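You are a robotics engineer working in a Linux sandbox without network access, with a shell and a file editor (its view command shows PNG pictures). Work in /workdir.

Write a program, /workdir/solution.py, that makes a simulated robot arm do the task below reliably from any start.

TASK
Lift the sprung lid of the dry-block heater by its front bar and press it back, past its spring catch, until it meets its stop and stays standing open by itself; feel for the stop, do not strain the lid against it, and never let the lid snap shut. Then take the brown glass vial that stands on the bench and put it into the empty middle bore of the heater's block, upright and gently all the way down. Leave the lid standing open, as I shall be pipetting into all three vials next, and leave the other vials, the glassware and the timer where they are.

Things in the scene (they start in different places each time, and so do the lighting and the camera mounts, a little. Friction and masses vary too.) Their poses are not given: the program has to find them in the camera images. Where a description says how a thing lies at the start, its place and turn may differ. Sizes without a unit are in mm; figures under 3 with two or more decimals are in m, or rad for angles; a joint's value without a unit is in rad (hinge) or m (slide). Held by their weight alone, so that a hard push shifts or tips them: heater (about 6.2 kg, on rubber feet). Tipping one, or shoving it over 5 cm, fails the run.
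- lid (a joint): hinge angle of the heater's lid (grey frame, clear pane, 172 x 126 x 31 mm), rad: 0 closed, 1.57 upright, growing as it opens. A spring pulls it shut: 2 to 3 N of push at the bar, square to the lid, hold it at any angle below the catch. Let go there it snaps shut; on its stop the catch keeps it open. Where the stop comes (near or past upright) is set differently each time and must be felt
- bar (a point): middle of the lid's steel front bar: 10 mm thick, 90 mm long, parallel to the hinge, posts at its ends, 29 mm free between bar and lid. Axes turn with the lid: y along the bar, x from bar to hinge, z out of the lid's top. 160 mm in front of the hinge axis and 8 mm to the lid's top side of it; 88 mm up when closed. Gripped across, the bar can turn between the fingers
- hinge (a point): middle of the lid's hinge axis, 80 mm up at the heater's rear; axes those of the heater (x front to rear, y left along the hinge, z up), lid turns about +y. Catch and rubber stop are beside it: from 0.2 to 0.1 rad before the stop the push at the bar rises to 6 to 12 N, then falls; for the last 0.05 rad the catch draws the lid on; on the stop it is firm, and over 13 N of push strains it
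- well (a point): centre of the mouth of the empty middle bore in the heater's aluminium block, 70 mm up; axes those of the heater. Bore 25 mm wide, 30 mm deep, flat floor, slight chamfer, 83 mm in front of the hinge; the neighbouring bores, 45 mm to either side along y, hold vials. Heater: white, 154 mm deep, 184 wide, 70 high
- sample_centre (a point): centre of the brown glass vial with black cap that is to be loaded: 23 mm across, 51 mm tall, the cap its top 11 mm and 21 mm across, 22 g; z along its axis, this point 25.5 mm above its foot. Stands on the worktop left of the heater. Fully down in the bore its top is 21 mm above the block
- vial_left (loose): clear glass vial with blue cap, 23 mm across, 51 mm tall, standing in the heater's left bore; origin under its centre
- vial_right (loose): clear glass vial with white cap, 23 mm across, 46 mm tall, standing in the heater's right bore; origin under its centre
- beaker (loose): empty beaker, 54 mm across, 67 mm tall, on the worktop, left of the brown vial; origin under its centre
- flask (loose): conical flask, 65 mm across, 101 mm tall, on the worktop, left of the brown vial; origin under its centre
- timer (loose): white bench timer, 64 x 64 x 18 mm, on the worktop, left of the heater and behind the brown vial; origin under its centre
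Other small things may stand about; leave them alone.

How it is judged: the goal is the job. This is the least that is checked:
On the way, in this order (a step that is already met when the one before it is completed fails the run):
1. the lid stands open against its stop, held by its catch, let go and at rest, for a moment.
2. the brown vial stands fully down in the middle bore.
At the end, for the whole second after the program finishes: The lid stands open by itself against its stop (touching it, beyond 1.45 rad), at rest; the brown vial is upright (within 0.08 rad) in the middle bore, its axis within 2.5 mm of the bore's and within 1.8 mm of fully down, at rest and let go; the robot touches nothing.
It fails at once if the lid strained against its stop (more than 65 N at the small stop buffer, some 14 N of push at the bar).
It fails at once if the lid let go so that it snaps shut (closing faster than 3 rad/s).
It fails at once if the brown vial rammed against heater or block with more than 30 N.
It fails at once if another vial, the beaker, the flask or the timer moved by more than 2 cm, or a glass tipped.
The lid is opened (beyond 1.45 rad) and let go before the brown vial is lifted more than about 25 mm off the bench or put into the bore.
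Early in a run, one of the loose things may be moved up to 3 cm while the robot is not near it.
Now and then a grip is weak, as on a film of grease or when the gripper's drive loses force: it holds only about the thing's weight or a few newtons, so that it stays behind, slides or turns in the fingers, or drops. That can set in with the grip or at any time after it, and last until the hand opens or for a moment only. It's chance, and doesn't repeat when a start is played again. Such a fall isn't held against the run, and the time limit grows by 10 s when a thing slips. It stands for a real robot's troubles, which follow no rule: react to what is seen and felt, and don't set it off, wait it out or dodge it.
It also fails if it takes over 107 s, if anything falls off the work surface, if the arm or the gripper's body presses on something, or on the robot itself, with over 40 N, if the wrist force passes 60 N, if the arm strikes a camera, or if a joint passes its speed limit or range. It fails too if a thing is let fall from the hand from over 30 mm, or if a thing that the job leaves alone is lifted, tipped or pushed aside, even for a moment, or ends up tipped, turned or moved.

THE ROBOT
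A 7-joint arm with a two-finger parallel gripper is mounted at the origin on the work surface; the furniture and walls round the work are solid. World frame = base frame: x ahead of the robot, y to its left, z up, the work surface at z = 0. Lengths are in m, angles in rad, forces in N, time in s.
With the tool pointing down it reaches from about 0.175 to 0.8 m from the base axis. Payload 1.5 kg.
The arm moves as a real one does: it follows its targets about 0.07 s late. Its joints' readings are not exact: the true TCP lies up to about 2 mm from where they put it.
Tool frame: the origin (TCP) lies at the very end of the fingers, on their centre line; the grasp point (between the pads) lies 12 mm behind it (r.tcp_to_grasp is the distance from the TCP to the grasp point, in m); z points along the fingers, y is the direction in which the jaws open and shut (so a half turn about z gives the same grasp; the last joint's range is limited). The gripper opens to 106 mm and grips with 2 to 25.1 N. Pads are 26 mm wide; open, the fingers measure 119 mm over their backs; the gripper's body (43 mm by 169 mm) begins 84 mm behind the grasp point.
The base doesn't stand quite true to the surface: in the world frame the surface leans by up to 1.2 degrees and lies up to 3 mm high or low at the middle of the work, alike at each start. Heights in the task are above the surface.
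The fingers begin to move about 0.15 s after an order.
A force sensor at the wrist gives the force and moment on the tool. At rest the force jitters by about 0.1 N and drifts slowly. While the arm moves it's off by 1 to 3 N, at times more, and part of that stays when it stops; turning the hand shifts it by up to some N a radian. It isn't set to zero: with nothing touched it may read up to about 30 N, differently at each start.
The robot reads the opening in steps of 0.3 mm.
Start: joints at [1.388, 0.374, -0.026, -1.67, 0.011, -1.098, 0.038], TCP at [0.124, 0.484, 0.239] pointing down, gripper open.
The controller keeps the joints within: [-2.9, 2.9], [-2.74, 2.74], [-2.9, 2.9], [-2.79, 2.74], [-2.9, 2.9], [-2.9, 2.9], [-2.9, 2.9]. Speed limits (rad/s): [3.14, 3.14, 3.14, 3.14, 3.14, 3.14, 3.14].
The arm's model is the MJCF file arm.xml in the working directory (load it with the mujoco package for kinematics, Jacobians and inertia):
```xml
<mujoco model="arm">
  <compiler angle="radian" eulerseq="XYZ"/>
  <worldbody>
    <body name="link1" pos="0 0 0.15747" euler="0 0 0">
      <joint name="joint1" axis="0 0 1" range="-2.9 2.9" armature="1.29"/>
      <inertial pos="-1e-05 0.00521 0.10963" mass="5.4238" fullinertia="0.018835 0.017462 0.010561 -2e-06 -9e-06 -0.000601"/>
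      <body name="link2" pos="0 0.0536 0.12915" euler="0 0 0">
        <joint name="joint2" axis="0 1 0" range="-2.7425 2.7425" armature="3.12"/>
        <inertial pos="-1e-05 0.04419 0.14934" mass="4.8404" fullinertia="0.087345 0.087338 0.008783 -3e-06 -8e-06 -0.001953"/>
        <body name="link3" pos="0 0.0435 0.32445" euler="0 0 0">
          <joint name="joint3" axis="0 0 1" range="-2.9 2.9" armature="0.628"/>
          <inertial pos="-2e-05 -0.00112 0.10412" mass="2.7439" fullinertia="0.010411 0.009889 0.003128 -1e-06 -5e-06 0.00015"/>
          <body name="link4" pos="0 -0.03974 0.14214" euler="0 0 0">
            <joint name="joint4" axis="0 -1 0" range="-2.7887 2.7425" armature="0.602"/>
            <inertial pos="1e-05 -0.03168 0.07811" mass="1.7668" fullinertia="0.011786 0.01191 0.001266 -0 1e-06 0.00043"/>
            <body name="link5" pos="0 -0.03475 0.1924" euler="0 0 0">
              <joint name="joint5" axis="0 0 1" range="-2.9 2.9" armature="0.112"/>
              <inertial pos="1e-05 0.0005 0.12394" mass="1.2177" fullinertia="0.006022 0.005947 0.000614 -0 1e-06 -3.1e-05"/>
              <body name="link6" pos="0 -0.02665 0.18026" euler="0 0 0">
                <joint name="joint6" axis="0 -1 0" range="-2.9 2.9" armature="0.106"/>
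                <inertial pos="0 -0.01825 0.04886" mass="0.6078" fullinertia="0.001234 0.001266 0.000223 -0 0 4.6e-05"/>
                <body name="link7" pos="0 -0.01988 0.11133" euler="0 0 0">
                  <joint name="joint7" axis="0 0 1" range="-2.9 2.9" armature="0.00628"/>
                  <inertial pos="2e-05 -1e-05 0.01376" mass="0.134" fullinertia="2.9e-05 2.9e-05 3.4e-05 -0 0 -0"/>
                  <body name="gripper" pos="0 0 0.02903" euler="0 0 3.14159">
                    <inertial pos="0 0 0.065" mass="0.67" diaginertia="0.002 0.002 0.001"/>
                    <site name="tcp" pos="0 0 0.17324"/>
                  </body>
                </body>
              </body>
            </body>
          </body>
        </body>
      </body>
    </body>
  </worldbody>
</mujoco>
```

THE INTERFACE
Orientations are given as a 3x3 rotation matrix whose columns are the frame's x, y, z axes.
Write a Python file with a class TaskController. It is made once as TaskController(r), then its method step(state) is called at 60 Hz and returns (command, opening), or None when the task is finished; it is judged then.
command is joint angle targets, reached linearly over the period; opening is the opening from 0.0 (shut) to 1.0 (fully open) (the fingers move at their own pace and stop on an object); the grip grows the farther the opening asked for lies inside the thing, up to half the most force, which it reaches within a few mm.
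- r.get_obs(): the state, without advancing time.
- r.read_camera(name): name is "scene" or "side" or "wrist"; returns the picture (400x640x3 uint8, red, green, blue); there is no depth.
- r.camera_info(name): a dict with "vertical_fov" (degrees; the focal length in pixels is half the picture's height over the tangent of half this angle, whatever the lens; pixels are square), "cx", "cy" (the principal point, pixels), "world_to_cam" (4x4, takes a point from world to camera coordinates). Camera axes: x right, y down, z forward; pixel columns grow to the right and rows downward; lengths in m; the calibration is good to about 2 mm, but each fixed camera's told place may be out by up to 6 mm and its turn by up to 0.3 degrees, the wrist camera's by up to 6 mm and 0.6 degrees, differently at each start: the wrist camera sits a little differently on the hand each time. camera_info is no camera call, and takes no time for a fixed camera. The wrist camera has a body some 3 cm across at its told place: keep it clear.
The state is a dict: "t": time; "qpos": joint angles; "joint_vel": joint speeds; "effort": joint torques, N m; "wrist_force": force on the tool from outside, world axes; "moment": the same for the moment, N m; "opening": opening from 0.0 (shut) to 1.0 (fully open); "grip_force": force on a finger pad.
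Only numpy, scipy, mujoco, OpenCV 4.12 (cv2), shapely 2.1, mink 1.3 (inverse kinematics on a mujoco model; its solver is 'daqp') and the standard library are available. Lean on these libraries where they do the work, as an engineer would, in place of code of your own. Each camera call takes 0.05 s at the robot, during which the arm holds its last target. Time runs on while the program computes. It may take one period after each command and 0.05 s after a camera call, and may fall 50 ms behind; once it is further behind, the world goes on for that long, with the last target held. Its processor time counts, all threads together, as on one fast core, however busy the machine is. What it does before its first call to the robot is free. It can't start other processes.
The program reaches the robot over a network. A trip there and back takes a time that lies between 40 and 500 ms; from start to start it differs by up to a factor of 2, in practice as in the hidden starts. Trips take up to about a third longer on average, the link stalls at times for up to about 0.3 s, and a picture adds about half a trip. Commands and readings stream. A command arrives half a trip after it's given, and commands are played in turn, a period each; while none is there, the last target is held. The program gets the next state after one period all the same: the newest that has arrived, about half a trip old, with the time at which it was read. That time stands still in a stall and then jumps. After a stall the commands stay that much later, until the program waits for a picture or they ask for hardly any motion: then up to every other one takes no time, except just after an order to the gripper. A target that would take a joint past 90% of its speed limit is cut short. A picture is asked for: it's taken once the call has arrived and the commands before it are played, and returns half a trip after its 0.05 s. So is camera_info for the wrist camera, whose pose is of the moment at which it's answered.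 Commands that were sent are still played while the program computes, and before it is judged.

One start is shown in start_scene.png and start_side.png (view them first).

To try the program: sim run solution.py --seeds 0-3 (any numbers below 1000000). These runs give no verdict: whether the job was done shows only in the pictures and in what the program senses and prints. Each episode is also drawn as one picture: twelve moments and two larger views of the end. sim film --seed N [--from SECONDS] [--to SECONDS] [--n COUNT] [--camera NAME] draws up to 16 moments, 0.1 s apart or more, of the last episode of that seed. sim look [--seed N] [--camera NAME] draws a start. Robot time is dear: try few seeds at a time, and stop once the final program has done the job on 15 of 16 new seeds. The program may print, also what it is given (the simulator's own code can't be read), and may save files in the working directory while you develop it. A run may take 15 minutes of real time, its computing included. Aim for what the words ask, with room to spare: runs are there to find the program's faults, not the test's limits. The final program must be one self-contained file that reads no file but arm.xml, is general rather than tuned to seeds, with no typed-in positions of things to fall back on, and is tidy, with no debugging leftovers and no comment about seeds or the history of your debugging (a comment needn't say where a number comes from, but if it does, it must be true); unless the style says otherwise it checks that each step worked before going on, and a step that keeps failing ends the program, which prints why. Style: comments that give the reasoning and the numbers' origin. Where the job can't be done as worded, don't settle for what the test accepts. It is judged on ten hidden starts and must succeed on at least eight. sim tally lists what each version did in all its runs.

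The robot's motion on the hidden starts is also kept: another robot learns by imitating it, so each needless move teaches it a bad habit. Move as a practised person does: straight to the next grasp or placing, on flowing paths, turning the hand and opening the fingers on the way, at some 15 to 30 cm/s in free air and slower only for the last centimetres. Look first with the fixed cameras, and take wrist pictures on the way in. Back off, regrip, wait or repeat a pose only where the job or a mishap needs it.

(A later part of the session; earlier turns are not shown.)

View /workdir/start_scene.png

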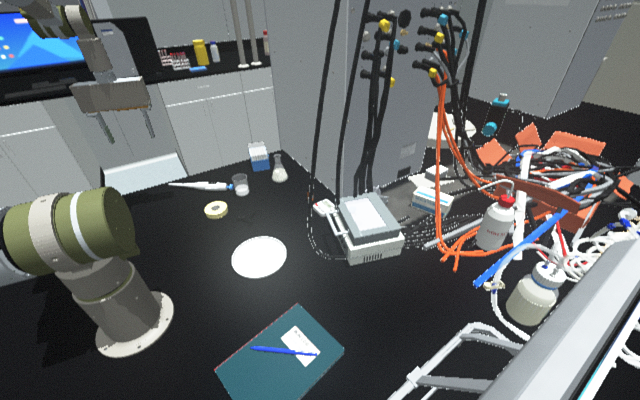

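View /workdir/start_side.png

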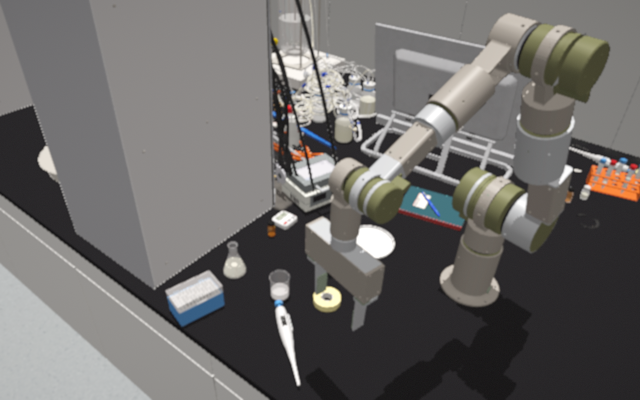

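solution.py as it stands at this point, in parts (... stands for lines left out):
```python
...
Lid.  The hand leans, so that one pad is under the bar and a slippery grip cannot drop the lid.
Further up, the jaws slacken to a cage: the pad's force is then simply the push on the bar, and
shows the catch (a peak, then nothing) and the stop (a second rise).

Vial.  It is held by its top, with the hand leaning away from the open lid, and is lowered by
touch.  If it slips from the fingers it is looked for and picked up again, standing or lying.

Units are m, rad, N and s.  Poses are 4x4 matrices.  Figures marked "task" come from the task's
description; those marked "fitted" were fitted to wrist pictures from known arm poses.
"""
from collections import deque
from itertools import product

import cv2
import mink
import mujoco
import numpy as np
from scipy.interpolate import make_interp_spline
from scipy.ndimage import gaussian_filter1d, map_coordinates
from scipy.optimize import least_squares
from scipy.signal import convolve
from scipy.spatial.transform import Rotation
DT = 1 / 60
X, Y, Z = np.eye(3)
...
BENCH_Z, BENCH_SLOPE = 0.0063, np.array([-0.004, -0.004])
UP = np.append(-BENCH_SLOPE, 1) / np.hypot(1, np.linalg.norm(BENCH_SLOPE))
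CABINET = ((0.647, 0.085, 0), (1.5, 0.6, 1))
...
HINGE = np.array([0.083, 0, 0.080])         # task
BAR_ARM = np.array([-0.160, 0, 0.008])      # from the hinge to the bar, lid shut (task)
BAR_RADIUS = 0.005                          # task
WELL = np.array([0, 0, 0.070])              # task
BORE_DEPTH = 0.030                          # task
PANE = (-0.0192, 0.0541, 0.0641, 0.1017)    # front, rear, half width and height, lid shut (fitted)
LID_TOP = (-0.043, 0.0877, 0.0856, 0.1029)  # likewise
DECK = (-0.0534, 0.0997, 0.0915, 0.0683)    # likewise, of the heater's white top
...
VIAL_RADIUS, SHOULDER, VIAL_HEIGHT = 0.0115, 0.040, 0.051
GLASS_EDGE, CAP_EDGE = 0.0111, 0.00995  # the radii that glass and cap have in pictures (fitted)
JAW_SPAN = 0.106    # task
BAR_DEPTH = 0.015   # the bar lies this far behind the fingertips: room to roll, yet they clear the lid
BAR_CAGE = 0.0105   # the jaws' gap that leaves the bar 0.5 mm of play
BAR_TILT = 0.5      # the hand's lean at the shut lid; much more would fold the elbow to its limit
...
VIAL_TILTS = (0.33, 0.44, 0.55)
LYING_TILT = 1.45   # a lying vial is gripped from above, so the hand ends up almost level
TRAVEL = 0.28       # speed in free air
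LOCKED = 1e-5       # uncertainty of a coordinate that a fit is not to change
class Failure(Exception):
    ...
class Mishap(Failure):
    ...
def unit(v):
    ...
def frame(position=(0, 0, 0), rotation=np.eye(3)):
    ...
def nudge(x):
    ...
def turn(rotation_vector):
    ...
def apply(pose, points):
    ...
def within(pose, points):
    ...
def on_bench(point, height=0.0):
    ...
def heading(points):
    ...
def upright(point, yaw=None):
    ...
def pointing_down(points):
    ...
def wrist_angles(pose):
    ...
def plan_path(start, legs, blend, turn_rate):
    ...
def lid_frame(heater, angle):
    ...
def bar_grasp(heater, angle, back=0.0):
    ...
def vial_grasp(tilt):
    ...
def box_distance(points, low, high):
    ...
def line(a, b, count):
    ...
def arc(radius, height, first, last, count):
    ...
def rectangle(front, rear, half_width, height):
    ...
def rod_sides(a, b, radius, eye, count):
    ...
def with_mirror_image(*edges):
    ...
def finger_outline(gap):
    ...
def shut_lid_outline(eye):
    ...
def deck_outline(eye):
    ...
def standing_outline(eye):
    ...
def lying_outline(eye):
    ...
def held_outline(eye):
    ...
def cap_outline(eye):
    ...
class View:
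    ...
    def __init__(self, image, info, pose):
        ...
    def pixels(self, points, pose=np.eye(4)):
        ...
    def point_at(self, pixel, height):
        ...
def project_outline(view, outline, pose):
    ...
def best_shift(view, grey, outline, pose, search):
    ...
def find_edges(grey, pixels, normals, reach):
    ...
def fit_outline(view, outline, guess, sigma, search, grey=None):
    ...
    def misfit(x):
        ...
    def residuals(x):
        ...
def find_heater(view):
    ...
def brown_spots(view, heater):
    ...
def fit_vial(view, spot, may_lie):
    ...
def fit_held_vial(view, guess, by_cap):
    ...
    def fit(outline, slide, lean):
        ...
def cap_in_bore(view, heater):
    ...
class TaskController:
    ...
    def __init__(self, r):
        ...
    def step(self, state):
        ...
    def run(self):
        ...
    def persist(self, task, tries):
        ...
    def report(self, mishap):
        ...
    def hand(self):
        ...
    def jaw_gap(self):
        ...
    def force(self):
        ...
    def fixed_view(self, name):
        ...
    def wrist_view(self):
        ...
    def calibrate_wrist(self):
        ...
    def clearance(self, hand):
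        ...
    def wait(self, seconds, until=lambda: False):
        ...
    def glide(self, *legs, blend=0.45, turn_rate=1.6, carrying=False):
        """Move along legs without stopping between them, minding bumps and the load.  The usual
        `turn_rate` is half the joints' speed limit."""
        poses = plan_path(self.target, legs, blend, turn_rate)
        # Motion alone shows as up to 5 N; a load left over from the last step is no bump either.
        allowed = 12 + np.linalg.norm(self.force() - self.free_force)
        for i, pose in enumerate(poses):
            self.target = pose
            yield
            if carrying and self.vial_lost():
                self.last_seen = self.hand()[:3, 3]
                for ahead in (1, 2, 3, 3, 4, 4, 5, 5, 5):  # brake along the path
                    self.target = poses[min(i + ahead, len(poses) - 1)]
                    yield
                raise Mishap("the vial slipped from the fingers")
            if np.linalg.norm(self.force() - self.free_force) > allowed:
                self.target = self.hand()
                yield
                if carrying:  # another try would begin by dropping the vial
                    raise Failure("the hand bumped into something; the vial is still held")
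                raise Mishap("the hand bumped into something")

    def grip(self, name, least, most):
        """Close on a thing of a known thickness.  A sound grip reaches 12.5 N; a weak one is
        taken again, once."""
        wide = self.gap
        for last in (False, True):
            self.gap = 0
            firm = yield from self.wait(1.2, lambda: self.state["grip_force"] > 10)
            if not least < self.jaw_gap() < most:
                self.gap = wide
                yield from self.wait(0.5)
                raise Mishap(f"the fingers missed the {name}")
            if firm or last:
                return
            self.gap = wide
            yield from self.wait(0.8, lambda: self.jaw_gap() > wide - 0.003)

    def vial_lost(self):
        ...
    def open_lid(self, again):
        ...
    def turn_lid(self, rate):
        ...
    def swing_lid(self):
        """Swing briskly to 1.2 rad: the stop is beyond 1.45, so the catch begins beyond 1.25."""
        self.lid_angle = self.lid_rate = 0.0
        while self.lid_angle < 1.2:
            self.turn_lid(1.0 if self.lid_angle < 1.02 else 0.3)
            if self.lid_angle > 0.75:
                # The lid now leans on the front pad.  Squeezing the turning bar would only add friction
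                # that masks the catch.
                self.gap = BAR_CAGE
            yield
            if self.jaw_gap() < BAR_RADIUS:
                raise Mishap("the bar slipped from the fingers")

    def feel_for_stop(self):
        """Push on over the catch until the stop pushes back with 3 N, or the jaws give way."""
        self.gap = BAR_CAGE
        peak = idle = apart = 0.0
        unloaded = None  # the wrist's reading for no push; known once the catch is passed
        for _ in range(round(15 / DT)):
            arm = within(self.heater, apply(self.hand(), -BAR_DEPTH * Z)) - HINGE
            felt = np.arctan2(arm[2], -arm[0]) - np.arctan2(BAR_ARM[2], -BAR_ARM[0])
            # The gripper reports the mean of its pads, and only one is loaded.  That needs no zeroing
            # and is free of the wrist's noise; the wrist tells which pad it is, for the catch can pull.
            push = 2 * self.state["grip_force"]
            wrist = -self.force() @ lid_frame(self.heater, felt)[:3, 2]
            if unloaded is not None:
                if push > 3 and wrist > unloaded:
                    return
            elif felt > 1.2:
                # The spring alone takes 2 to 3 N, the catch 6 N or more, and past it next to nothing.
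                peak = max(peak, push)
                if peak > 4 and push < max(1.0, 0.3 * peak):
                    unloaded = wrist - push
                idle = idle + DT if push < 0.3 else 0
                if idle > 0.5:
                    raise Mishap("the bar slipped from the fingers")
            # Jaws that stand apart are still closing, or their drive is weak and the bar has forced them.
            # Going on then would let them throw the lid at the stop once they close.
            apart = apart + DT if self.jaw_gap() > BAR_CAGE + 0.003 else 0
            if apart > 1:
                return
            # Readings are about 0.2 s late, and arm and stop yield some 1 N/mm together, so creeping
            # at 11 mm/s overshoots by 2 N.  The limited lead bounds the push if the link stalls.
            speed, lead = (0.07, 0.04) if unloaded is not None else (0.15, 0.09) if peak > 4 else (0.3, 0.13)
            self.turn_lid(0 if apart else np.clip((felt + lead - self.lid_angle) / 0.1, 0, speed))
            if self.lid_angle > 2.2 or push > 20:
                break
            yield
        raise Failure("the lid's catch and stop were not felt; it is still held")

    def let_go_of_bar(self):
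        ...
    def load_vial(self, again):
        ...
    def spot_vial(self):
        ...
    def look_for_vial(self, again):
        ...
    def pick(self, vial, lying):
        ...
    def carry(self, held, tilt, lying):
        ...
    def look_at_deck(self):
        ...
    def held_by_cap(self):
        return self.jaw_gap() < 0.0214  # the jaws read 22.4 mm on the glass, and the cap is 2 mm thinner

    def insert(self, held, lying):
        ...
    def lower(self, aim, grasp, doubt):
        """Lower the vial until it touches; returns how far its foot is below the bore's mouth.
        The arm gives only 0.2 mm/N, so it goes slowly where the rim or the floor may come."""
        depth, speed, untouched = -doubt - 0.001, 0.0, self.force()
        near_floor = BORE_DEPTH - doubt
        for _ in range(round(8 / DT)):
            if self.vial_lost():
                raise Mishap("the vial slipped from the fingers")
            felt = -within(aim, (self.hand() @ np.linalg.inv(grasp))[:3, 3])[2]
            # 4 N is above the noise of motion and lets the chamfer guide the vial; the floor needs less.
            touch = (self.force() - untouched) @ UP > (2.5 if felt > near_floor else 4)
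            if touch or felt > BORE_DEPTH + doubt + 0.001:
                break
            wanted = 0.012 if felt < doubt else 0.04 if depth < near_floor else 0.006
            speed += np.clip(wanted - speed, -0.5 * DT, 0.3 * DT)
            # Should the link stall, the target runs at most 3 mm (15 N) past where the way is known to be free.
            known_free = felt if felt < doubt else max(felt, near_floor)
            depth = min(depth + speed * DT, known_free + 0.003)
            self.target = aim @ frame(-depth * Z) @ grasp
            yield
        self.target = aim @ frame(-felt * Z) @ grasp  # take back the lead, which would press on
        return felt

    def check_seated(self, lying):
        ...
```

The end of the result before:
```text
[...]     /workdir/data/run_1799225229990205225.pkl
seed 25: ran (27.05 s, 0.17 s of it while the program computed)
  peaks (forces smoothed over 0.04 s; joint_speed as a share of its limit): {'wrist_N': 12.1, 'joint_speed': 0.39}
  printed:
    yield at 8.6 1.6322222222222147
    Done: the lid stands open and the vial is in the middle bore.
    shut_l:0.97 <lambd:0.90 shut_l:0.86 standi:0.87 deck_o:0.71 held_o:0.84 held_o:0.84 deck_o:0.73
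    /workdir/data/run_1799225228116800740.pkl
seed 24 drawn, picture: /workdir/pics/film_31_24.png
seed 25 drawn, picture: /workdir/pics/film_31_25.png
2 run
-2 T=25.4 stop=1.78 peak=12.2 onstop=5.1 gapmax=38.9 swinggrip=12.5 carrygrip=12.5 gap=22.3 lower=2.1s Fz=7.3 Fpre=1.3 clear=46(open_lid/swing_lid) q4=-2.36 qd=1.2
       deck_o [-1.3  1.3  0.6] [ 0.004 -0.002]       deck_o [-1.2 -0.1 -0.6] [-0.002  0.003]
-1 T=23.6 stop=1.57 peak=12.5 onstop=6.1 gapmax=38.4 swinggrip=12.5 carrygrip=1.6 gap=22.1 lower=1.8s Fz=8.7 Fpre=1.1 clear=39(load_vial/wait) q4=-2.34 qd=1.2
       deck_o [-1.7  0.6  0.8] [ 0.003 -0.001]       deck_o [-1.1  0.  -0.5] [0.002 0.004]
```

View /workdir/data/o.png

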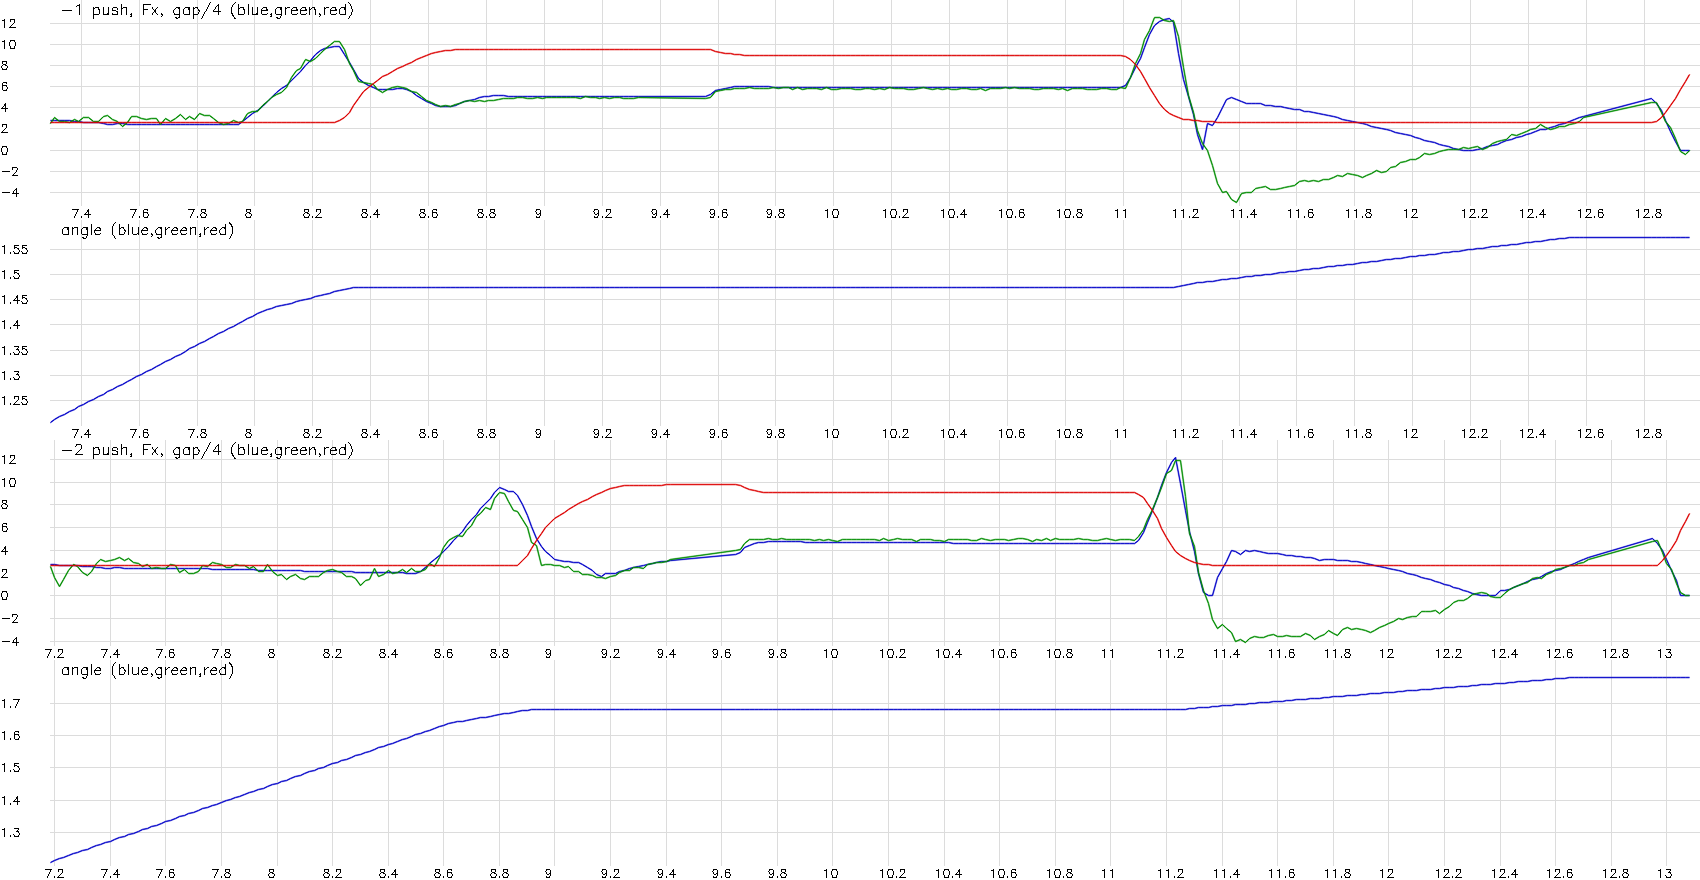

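```bash
cd /workdir && python - <<'E'
s=open('solution.py').read()
def rep(a,b):
    global s
    assert s.count(a)==1,(s.count(a),a)
    s=s.replace(a,b)
rep('''Units are m, rad, N and s.  Poses are 4x4 matrices.  Figures marked "task" come from the task's
description; those marked "fitted" were fitted to wrist pictures from known arm poses.
''','''Units are m, rad, N and s.  Poses are 4x4 matrices.  Figures marked "task" come from the task's
description; those marked "fitted" were fitted to pictures and touches from known arm poses; those
marked "measured" were read off the robot's own sensors.
''')
rep('''            # Readings are about 0.2 s late, and arm and stop yield some 1 N/mm together, so creeping
            # at 11 mm/s overshoots by 2 N.  The limited lead bounds the push if the link stalls.
''','''            # Readings trail commands by some 0.2 s and the push on the stop grows by 1 N/mm (measured), so
            # creeping at 11 mm/s overshoots by 2 N.  The limited lead bounds the push if the link stalls.
''')
rep("# The spring alone takes 2 to 3 N, the catch 6 N or more, and past it next to nothing.","# The spring alone takes 2 to 3 N, the catch 6 N or more, and past it the push is gone (task).")
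rep('''"""Swing briskly to 1.2 rad: the stop is beyond 1.45, so the catch begins beyond 1.25."""''','''"""Swing briskly to 1.2 rad: the stop is beyond 1.45, so the catch begins beyond 1.25 (task)."""''')
rep('''        """Push on over the catch until the stop pushes back with 3 N, or the jaws give way."""''','''        """Push on over the catch until the stop pushes back with 3 N, well short of the 13 N that
        strain it (task), or until the jaws give way."""''')
rep("The arm gives only 0.2 mm/N, so it goes slowly where the rim or the floor may come.","The arm gives only 0.2 mm/N (measured), so it goes slowly where the rim or the floor may come.")
rep("# the jaws read 22.4 mm on the glass, and the cap is 2 mm thinner","# the jaws read 22.4 mm on the glass (measured); the cap is 2 mm thinner")
rep("# Motion alone shows as up to 5 N; a load","# Motion alone shows as up to 5 N (measured); a load")
rep('''A sound grip reaches 12.5 N; a weak one is
        taken again, once."""''','''A sound grip reaches 12.5 N, half the gripper's
        most (task); a weak one is taken again, once."""''')
open('solution.py','w').write(s)
E
python - <<'E'
import ast,re
src=open('/workdir/solution.py').read(); t=ast.parse(src)
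names=set()
for n in ast.walk(t):
    if isinstance(n,(ast.FunctionDef,ast.ClassDef)): names.add(n.name); names|={a.arg for a in getattr(getattr(n,'args',None),'args',[])}
    if isinstance(n,ast.Name) and isinstance(n.ctx,ast.Store): names.add(n.id)
    if isinstance(n,ast.Attribute) and isinstance(n.ctx,ast.Store): names.add(n.attr)
    if isinstance(n,(ast.Import,ast.ImportFrom)): names|={a.asname or a.name for a in n.names}
print([n for n in names if len(re.findall(r'\b'+n+r'\b',src))<2]); print(max(map(len,src.splitlines())),len(src.splitlines()))
E
sed -n 1,68p solution.py; sed -n '/# -- the vial/,$p' solution.py
```

```text
['TaskController']
117 861
"""Open the dry-block heater's sprung lid and load the brown vial into its middle bore.

Seeing.  The fixed cameras say roughly where things are; one wrist picture on the way to each
grasp or placing says exactly, by fitting an outline of the thing to the picture's edges.  The
wrist camera sits differently at each start, so it is first calibrated against the fingers.

Lid.  The hand leans, so that one pad is under the bar and a slippery grip cannot drop the lid.
Further up, the jaws slacken to a cage: the pad's force is then simply the push on the bar, and
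shows the catch (a peak, then nothing) and the stop (a second rise).

Vial.  It is held by its top, with the hand leaning away from the open lid, and is lowered by
touch.  If it slips from the fingers it is looked for and picked up again, standing or lying.

Units are m, rad, N and s.  Poses are 4x4 matrices.  Figures marked "task" come from the task's
description; those marked "fitted" were fitted to pictures and touches from known arm poses; those
marked "measured" were read off the robot's own sensors.
"""
from collections import deque
from itertools import product

import cv2
import mink
import mujoco
import numpy as np
from scipy.interpolate import make_interp_spline
from scipy.ndimage import gaussian_filter1d, map_coordinates
from scipy.optimize import least_squares
from scipy.signal import convolve
from scipy.spatial.transform import Rotation

DT = 1 / 60
X, Y, Z = np.eye(3)

# The work cell, alike at each start (fitted): the bench's plane z = BENCH_Z + BENCH_SLOPE . (x, y),
# and the cabinet behind the glassware, as a box (low corner, high corner) to keep out of.
BENCH_Z, BENCH_SLOPE = 0.0063, np.array([-0.004, -0.004])
UP = np.append(-BENCH_SLOPE, 1) / np.hypot(1, np.linalg.norm(BENCH_SLOPE))
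CABINET = ((0.647, 0.085, 0), (1.5, 0.6, 1))

# The heater's frame has its origin on the bench under the middle bore, x to the rear, y to the left.
HINGE = np.array([0.083, 0, 0.080])         # task
BAR_ARM = np.array([-0.160, 0, 0.008])      # from the hinge to the bar, lid shut (task)
BAR_RADIUS = 0.005                          # task
WELL = np.array([0, 0, 0.070])              # task
BORE_DEPTH = 0.030                          # task
PANE = (-0.0192, 0.0541, 0.0641, 0.1017)    # front, rear, half width and height, lid shut (fitted)
LID_TOP = (-0.043, 0.0877, 0.0856, 0.1029)  # likewise
DECK = (-0.0534, 0.0997, 0.0915, 0.0683)    # likewise, of the heater's white top

# The vial's frame has its origin in the middle of its foot and z along its axis (sizes: task).
VIAL_RADIUS, SHOULDER, VIAL_HEIGHT = 0.0115, 0.040, 0.051
GLASS_EDGE, CAP_EDGE = 0.0111, 0.00995  # the radii that glass and cap have in pictures (fitted)

JAW_SPAN = 0.106    # task
BAR_DEPTH = 0.015   # the bar lies this far behind the fingertips: room to roll, yet they clear the lid
BAR_CAGE = 0.0105   # the jaws' gap that leaves the bar 0.5 mm of play
BAR_TILT = 0.5      # the hand's lean at the shut lid; much more would fold the elbow to its limit
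# The hand's leans on a standing vial.  The first keeps the camera, 76 mm off the hand's axis, in
# front of an upright lid; the others pull it back further, for a vial close to the cabinet.
VIAL_TILTS = (0.33, 0.44, 0.55)
LYING_TILT = 1.45   # a lying vial is gripped from above, so the hand ends up almost level
TRAVEL = 0.28       # speed in free air
LOCKED = 1e-5       # uncertainty of a coordinate that a fit is not to change


class Failure(Exception):
    """The job cannot go on; the message says why."""

    # -- the vial

    def load_vial(self, again):
        vial = yield from self.look_for_vial(again)
        lying = vial[:3, 2] @ UP < 0.5
        tilt, held = yield from self.pick(vial, lying)
        held = yield from self.carry(held, tilt, lying)
        try:
            yield from self.insert(held, lying)
        except Mishap as why:
            self.report(why)  # lost over the bore, it may well have fallen in: look before trying again
        self.gap = 0.032  # the fingers' backs stay 10 mm off the neighbours
        yield from self.wait(0.8, lambda: self.jaw_gap() > 0.028)
        yield from self.check_seated(lying)

    def spot_vial(self):
        """Roughly where the vial is: left of the heater at first, later near where it was lost."""
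        for view in self.overviews:
            for spot in brown_spots(view, self.heater):
                if (within(self.heater, spot)[1] > DECK[2] if self.last_seen is None
                        else np.linalg.norm((spot - self.last_seen)[:2]) < 0.3):
                    return spot
        raise Mishap("no camera shows the brown vial")

    def look_for_vial(self, again):
        """Go to the vial, and see it at a slant, since from straight above the cap hides the glass."""
        self.gap = 0.038  # 7 mm to spare on each side, and slim enough to stay off the glassware
        if again:
            above = on_bench(self.target[:3, 3], 0.17)
            yield from self.glide((frame(above, self.target[:3, :3]), 0.2))
            yield from self.wait(0.5)  # for a dropped vial to come to rest
            wrist = yield from self.wrist_view()
            self.overviews = [wrist, self.fixed_view("side"), self.fixed_view("scene")]
        spot = self.spot_vial()
        for aside in (0, 0.07, -0.07):  # the other viewpoints are for when a cable or a glass is in the way
            look = upright(spot) @ frame([-0.09 + abs(aside) / 2, aside, 0.088]) @ vial_grasp(VIAL_TILTS[0])
            legs = [(look, TRAVEL)]
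            if not again and aside == 0:
                # Up off the bar, and out in front of the lid before going down.
                off = bar_grasp(self.heater, self.lid_angle, back=0.04)
                front = apply(self.heater, np.array([-0.03, 0.08, 0.25]))
                legs = [(off, 0.2), (front, TRAVEL)] + legs
            yield from self.glide(*legs)
            view = yield from self.wrist_view()
            near = [p for p in brown_spots(view, self.heater) if np.linalg.norm((p - spot)[:2]) < 0.08]
            if near:
                vial, support = fit_vial(view, near[0], may_lie=again)
                if support > 0.5:
                    return vial
        raise Mishap("the wrist camera does not show the brown vial")

    def pick(self, vial, lying):
        """Grip the vial; returns the hand's lean on it, and its pose in the hand."""
        if lying:
            # Where the last joint cannot turn far enough, the closing jaws turn the vial the rest.
            spin, shoulder = wrist_angles(vial @ vial_grasp(LYING_TILT))[2], frame(SHOULDER * Z)
            vial = vial @ shoulder @ turn((np.clip(spin, -2.8, 2.8) - spin) * X) @ np.linalg.inv(shoulder)
        else:
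            vial = upright(vial[:3, 3])
        for tilt in (LYING_TILT,) if lying else VIAL_TILTS:
            grasp = vial @ vial_grasp(tilt)
            if self.clearance(grasp) > (0.003 if lying or tilt == VIAL_TILTS[-1] else 0.012):
                break
        else:
            raise Failure("there is no room for the hand where the vial is")
        self.last_seen = vial[:3, 3]
        ahead = upright(grasp[:3, 3])[:3, 0]
        # Come in over the glassware, and down only near the vial.
        yield from self.glide((frame(0.075 * UP - 0.015 * ahead) @ grasp, 0.22),
                              (frame(0.02 * UP - 0.002 * ahead) @ grasp, 0.2), (grasp, 0.07), blend=0.35)
        yield from self.grip("vial", 0.019, 0.025)
        held = np.linalg.solve(self.hand(), vial)
        held[1, 3] = 0  # the jaws centre it
        return tilt, held

    def carry(self, held, tilt, lying):
        """Bring the vial to the bore and see both in one picture, so that the camera's errors
        cancel; returns the vial's pose in the hand."""
        # Its foot clears the 101 mm flask, and then the neighbours' caps even if it slides a little.
        lifted = frame(on_bench(self.target[:3, 3], 0.155), self.target[:3, :3])
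        look = upright(apply(self.heater, WELL)) @ frame([-0.015, 0, 0.036])
        look = look @ vial_grasp(VIAL_TILTS[0] if lying else tilt)
        legs = [(lifted, 0.2), (look, TRAVEL)]
        if lying:  # the hand may have far to turn: do that well in front of the lid
            legs.insert(1, (frame(0.05 * UP - 0.1 * self.heater[:3, 0]) @ look, TRAVEL))
        yield from self.glide(*legs, carrying=True)
        view = yield from self.look_at_deck()
        if lying:  # then it sticks out across the fingers, and the outline does not apply
            return held
        hand = self.hand()
        return np.linalg.solve(hand, fit_held_vial(view, hand @ held, self.held_by_cap()))

    def look_at_deck(self):
        """Place the heater afresh by its top, which also shows that the lid still stands open."""
        view = yield from self.wrist_view()
        self.heater, support = fit_outline(view, deck_outline, self.heater,
                                           [0.003, 0.003, 0.002, 0.005, 0.005, 0.01], (0.012, 0.012, 0))
        if support < 0.4:
            raise Failure("the wrist camera does not show the open heater")
        return view

    def held_by_cap(self):
        return self.jaw_gap() < 0.0214  # the jaws read 22.4 mm on the glass (measured); the cap is 2 mm thinner

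    def insert(self, held, lying):
        """Lower the vial to the bore's floor.  It has 1 mm of play; if it meets the rim, try beside
        that place, first along the pads, where the jaws do not centre it."""
        mouth, grasp = upright(apply(self.heater, WELL)), np.linalg.inv(held)
        doubt = 0.007 if self.held_by_cap() else 0.003  # about the foot's height
        if lying:
            # Level the hand in the arm's plane, then square it to the heater to pass between the neighbours.
            level = mouth @ frame(0.04 * Z) @ vial_grasp(LYING_TILT)
            mouth = self.heater @ frame(WELL)
            yield from self.glide((level, 0.1), (mouth @ frame(0.035 * Z) @ grasp, 0.1),
                                  turn_rate=0.8, blend=0.6, carrying=True)
        approach = [(mouth @ frame(0.02 * Z) @ grasp, 0.12)]
        for offset in 0.002 * np.array([0 * X, -X, X, Y, -Y, -2 * X, 2 * X]):
            aim = mouth @ frame(offset)
            above = aim @ frame((doubt + 0.001) * Z) @ grasp
            yield from self.glide(*approach, (above, 0.06), blend=0.3, carrying=True)
            if (yield from self.lower(aim, grasp, doubt)) > BORE_DEPTH - 2 * doubt:
                return
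            approach = []
        raise Failure("the vial does not go into the bore; it is still held")

    def lower(self, aim, grasp, doubt):
        """Lower the vial until it touches; returns how far its foot is below the bore's mouth.
        The arm gives only 0.2 mm/N (measured), so it goes slowly where the rim or the floor may come."""
        depth, speed, untouched = -doubt - 0.001, 0.0, self.force()
        near_floor = BORE_DEPTH - doubt
        for _ in range(round(8 / DT)):
            if self.vial_lost():
                raise Mishap("the vial slipped from the fingers")
            felt = -within(aim, (self.hand() @ np.linalg.inv(grasp))[:3, 3])[2]
            # 4 N is above the noise of motion and lets the chamfer guide the vial; the floor needs less.
            touch = (self.force() - untouched) @ UP > (2.5 if felt > near_floor else 4)
            if touch or felt > BORE_DEPTH + doubt + 0.001:
                break
            wanted = 0.012 if felt < doubt else 0.04 if depth < near_floor else 0.006
            speed += np.clip(wanted - speed, -0.5 * DT, 0.3 * DT)
            # Should the link stall, the target runs at most 3 mm (15 N) past where the way is known to be free.
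            known_free = felt if felt < doubt else max(felt, near_floor)
            depth = min(depth + speed * DT, known_free + 0.003)
            self.target = aim @ frame(-depth * Z) @ grasp
            yield
        self.target = aim @ frame(-felt * Z) @ grasp  # take back the lead, which would press on
        return felt

    def check_seated(self, lying):
        """Withdraw, and see that the black cap is where a vial that is fully down has it."""
        mouth = upright(apply(self.heater, WELL))
        self.last_seen = mouth[:3, 3]
        legs = [(frame(0.03 * UP) @ self.target, 0.12),
                (mouth @ frame([-0.04, 0, 0.04]) @ vial_grasp(VIAL_TILTS[0]), 0.2)]
        if lying:  # back the way it came
            legs.insert(1, (mouth @ frame(0.02 * Z) @ vial_grasp(LYING_TILT), 0.12))
        yield from self.glide(*legs, turn_rate=0.8)
        view = yield from self.look_at_deck()
        if not cap_in_bore(view, self.heater):
            raise Mishap("the vial is not down in the bore")
```

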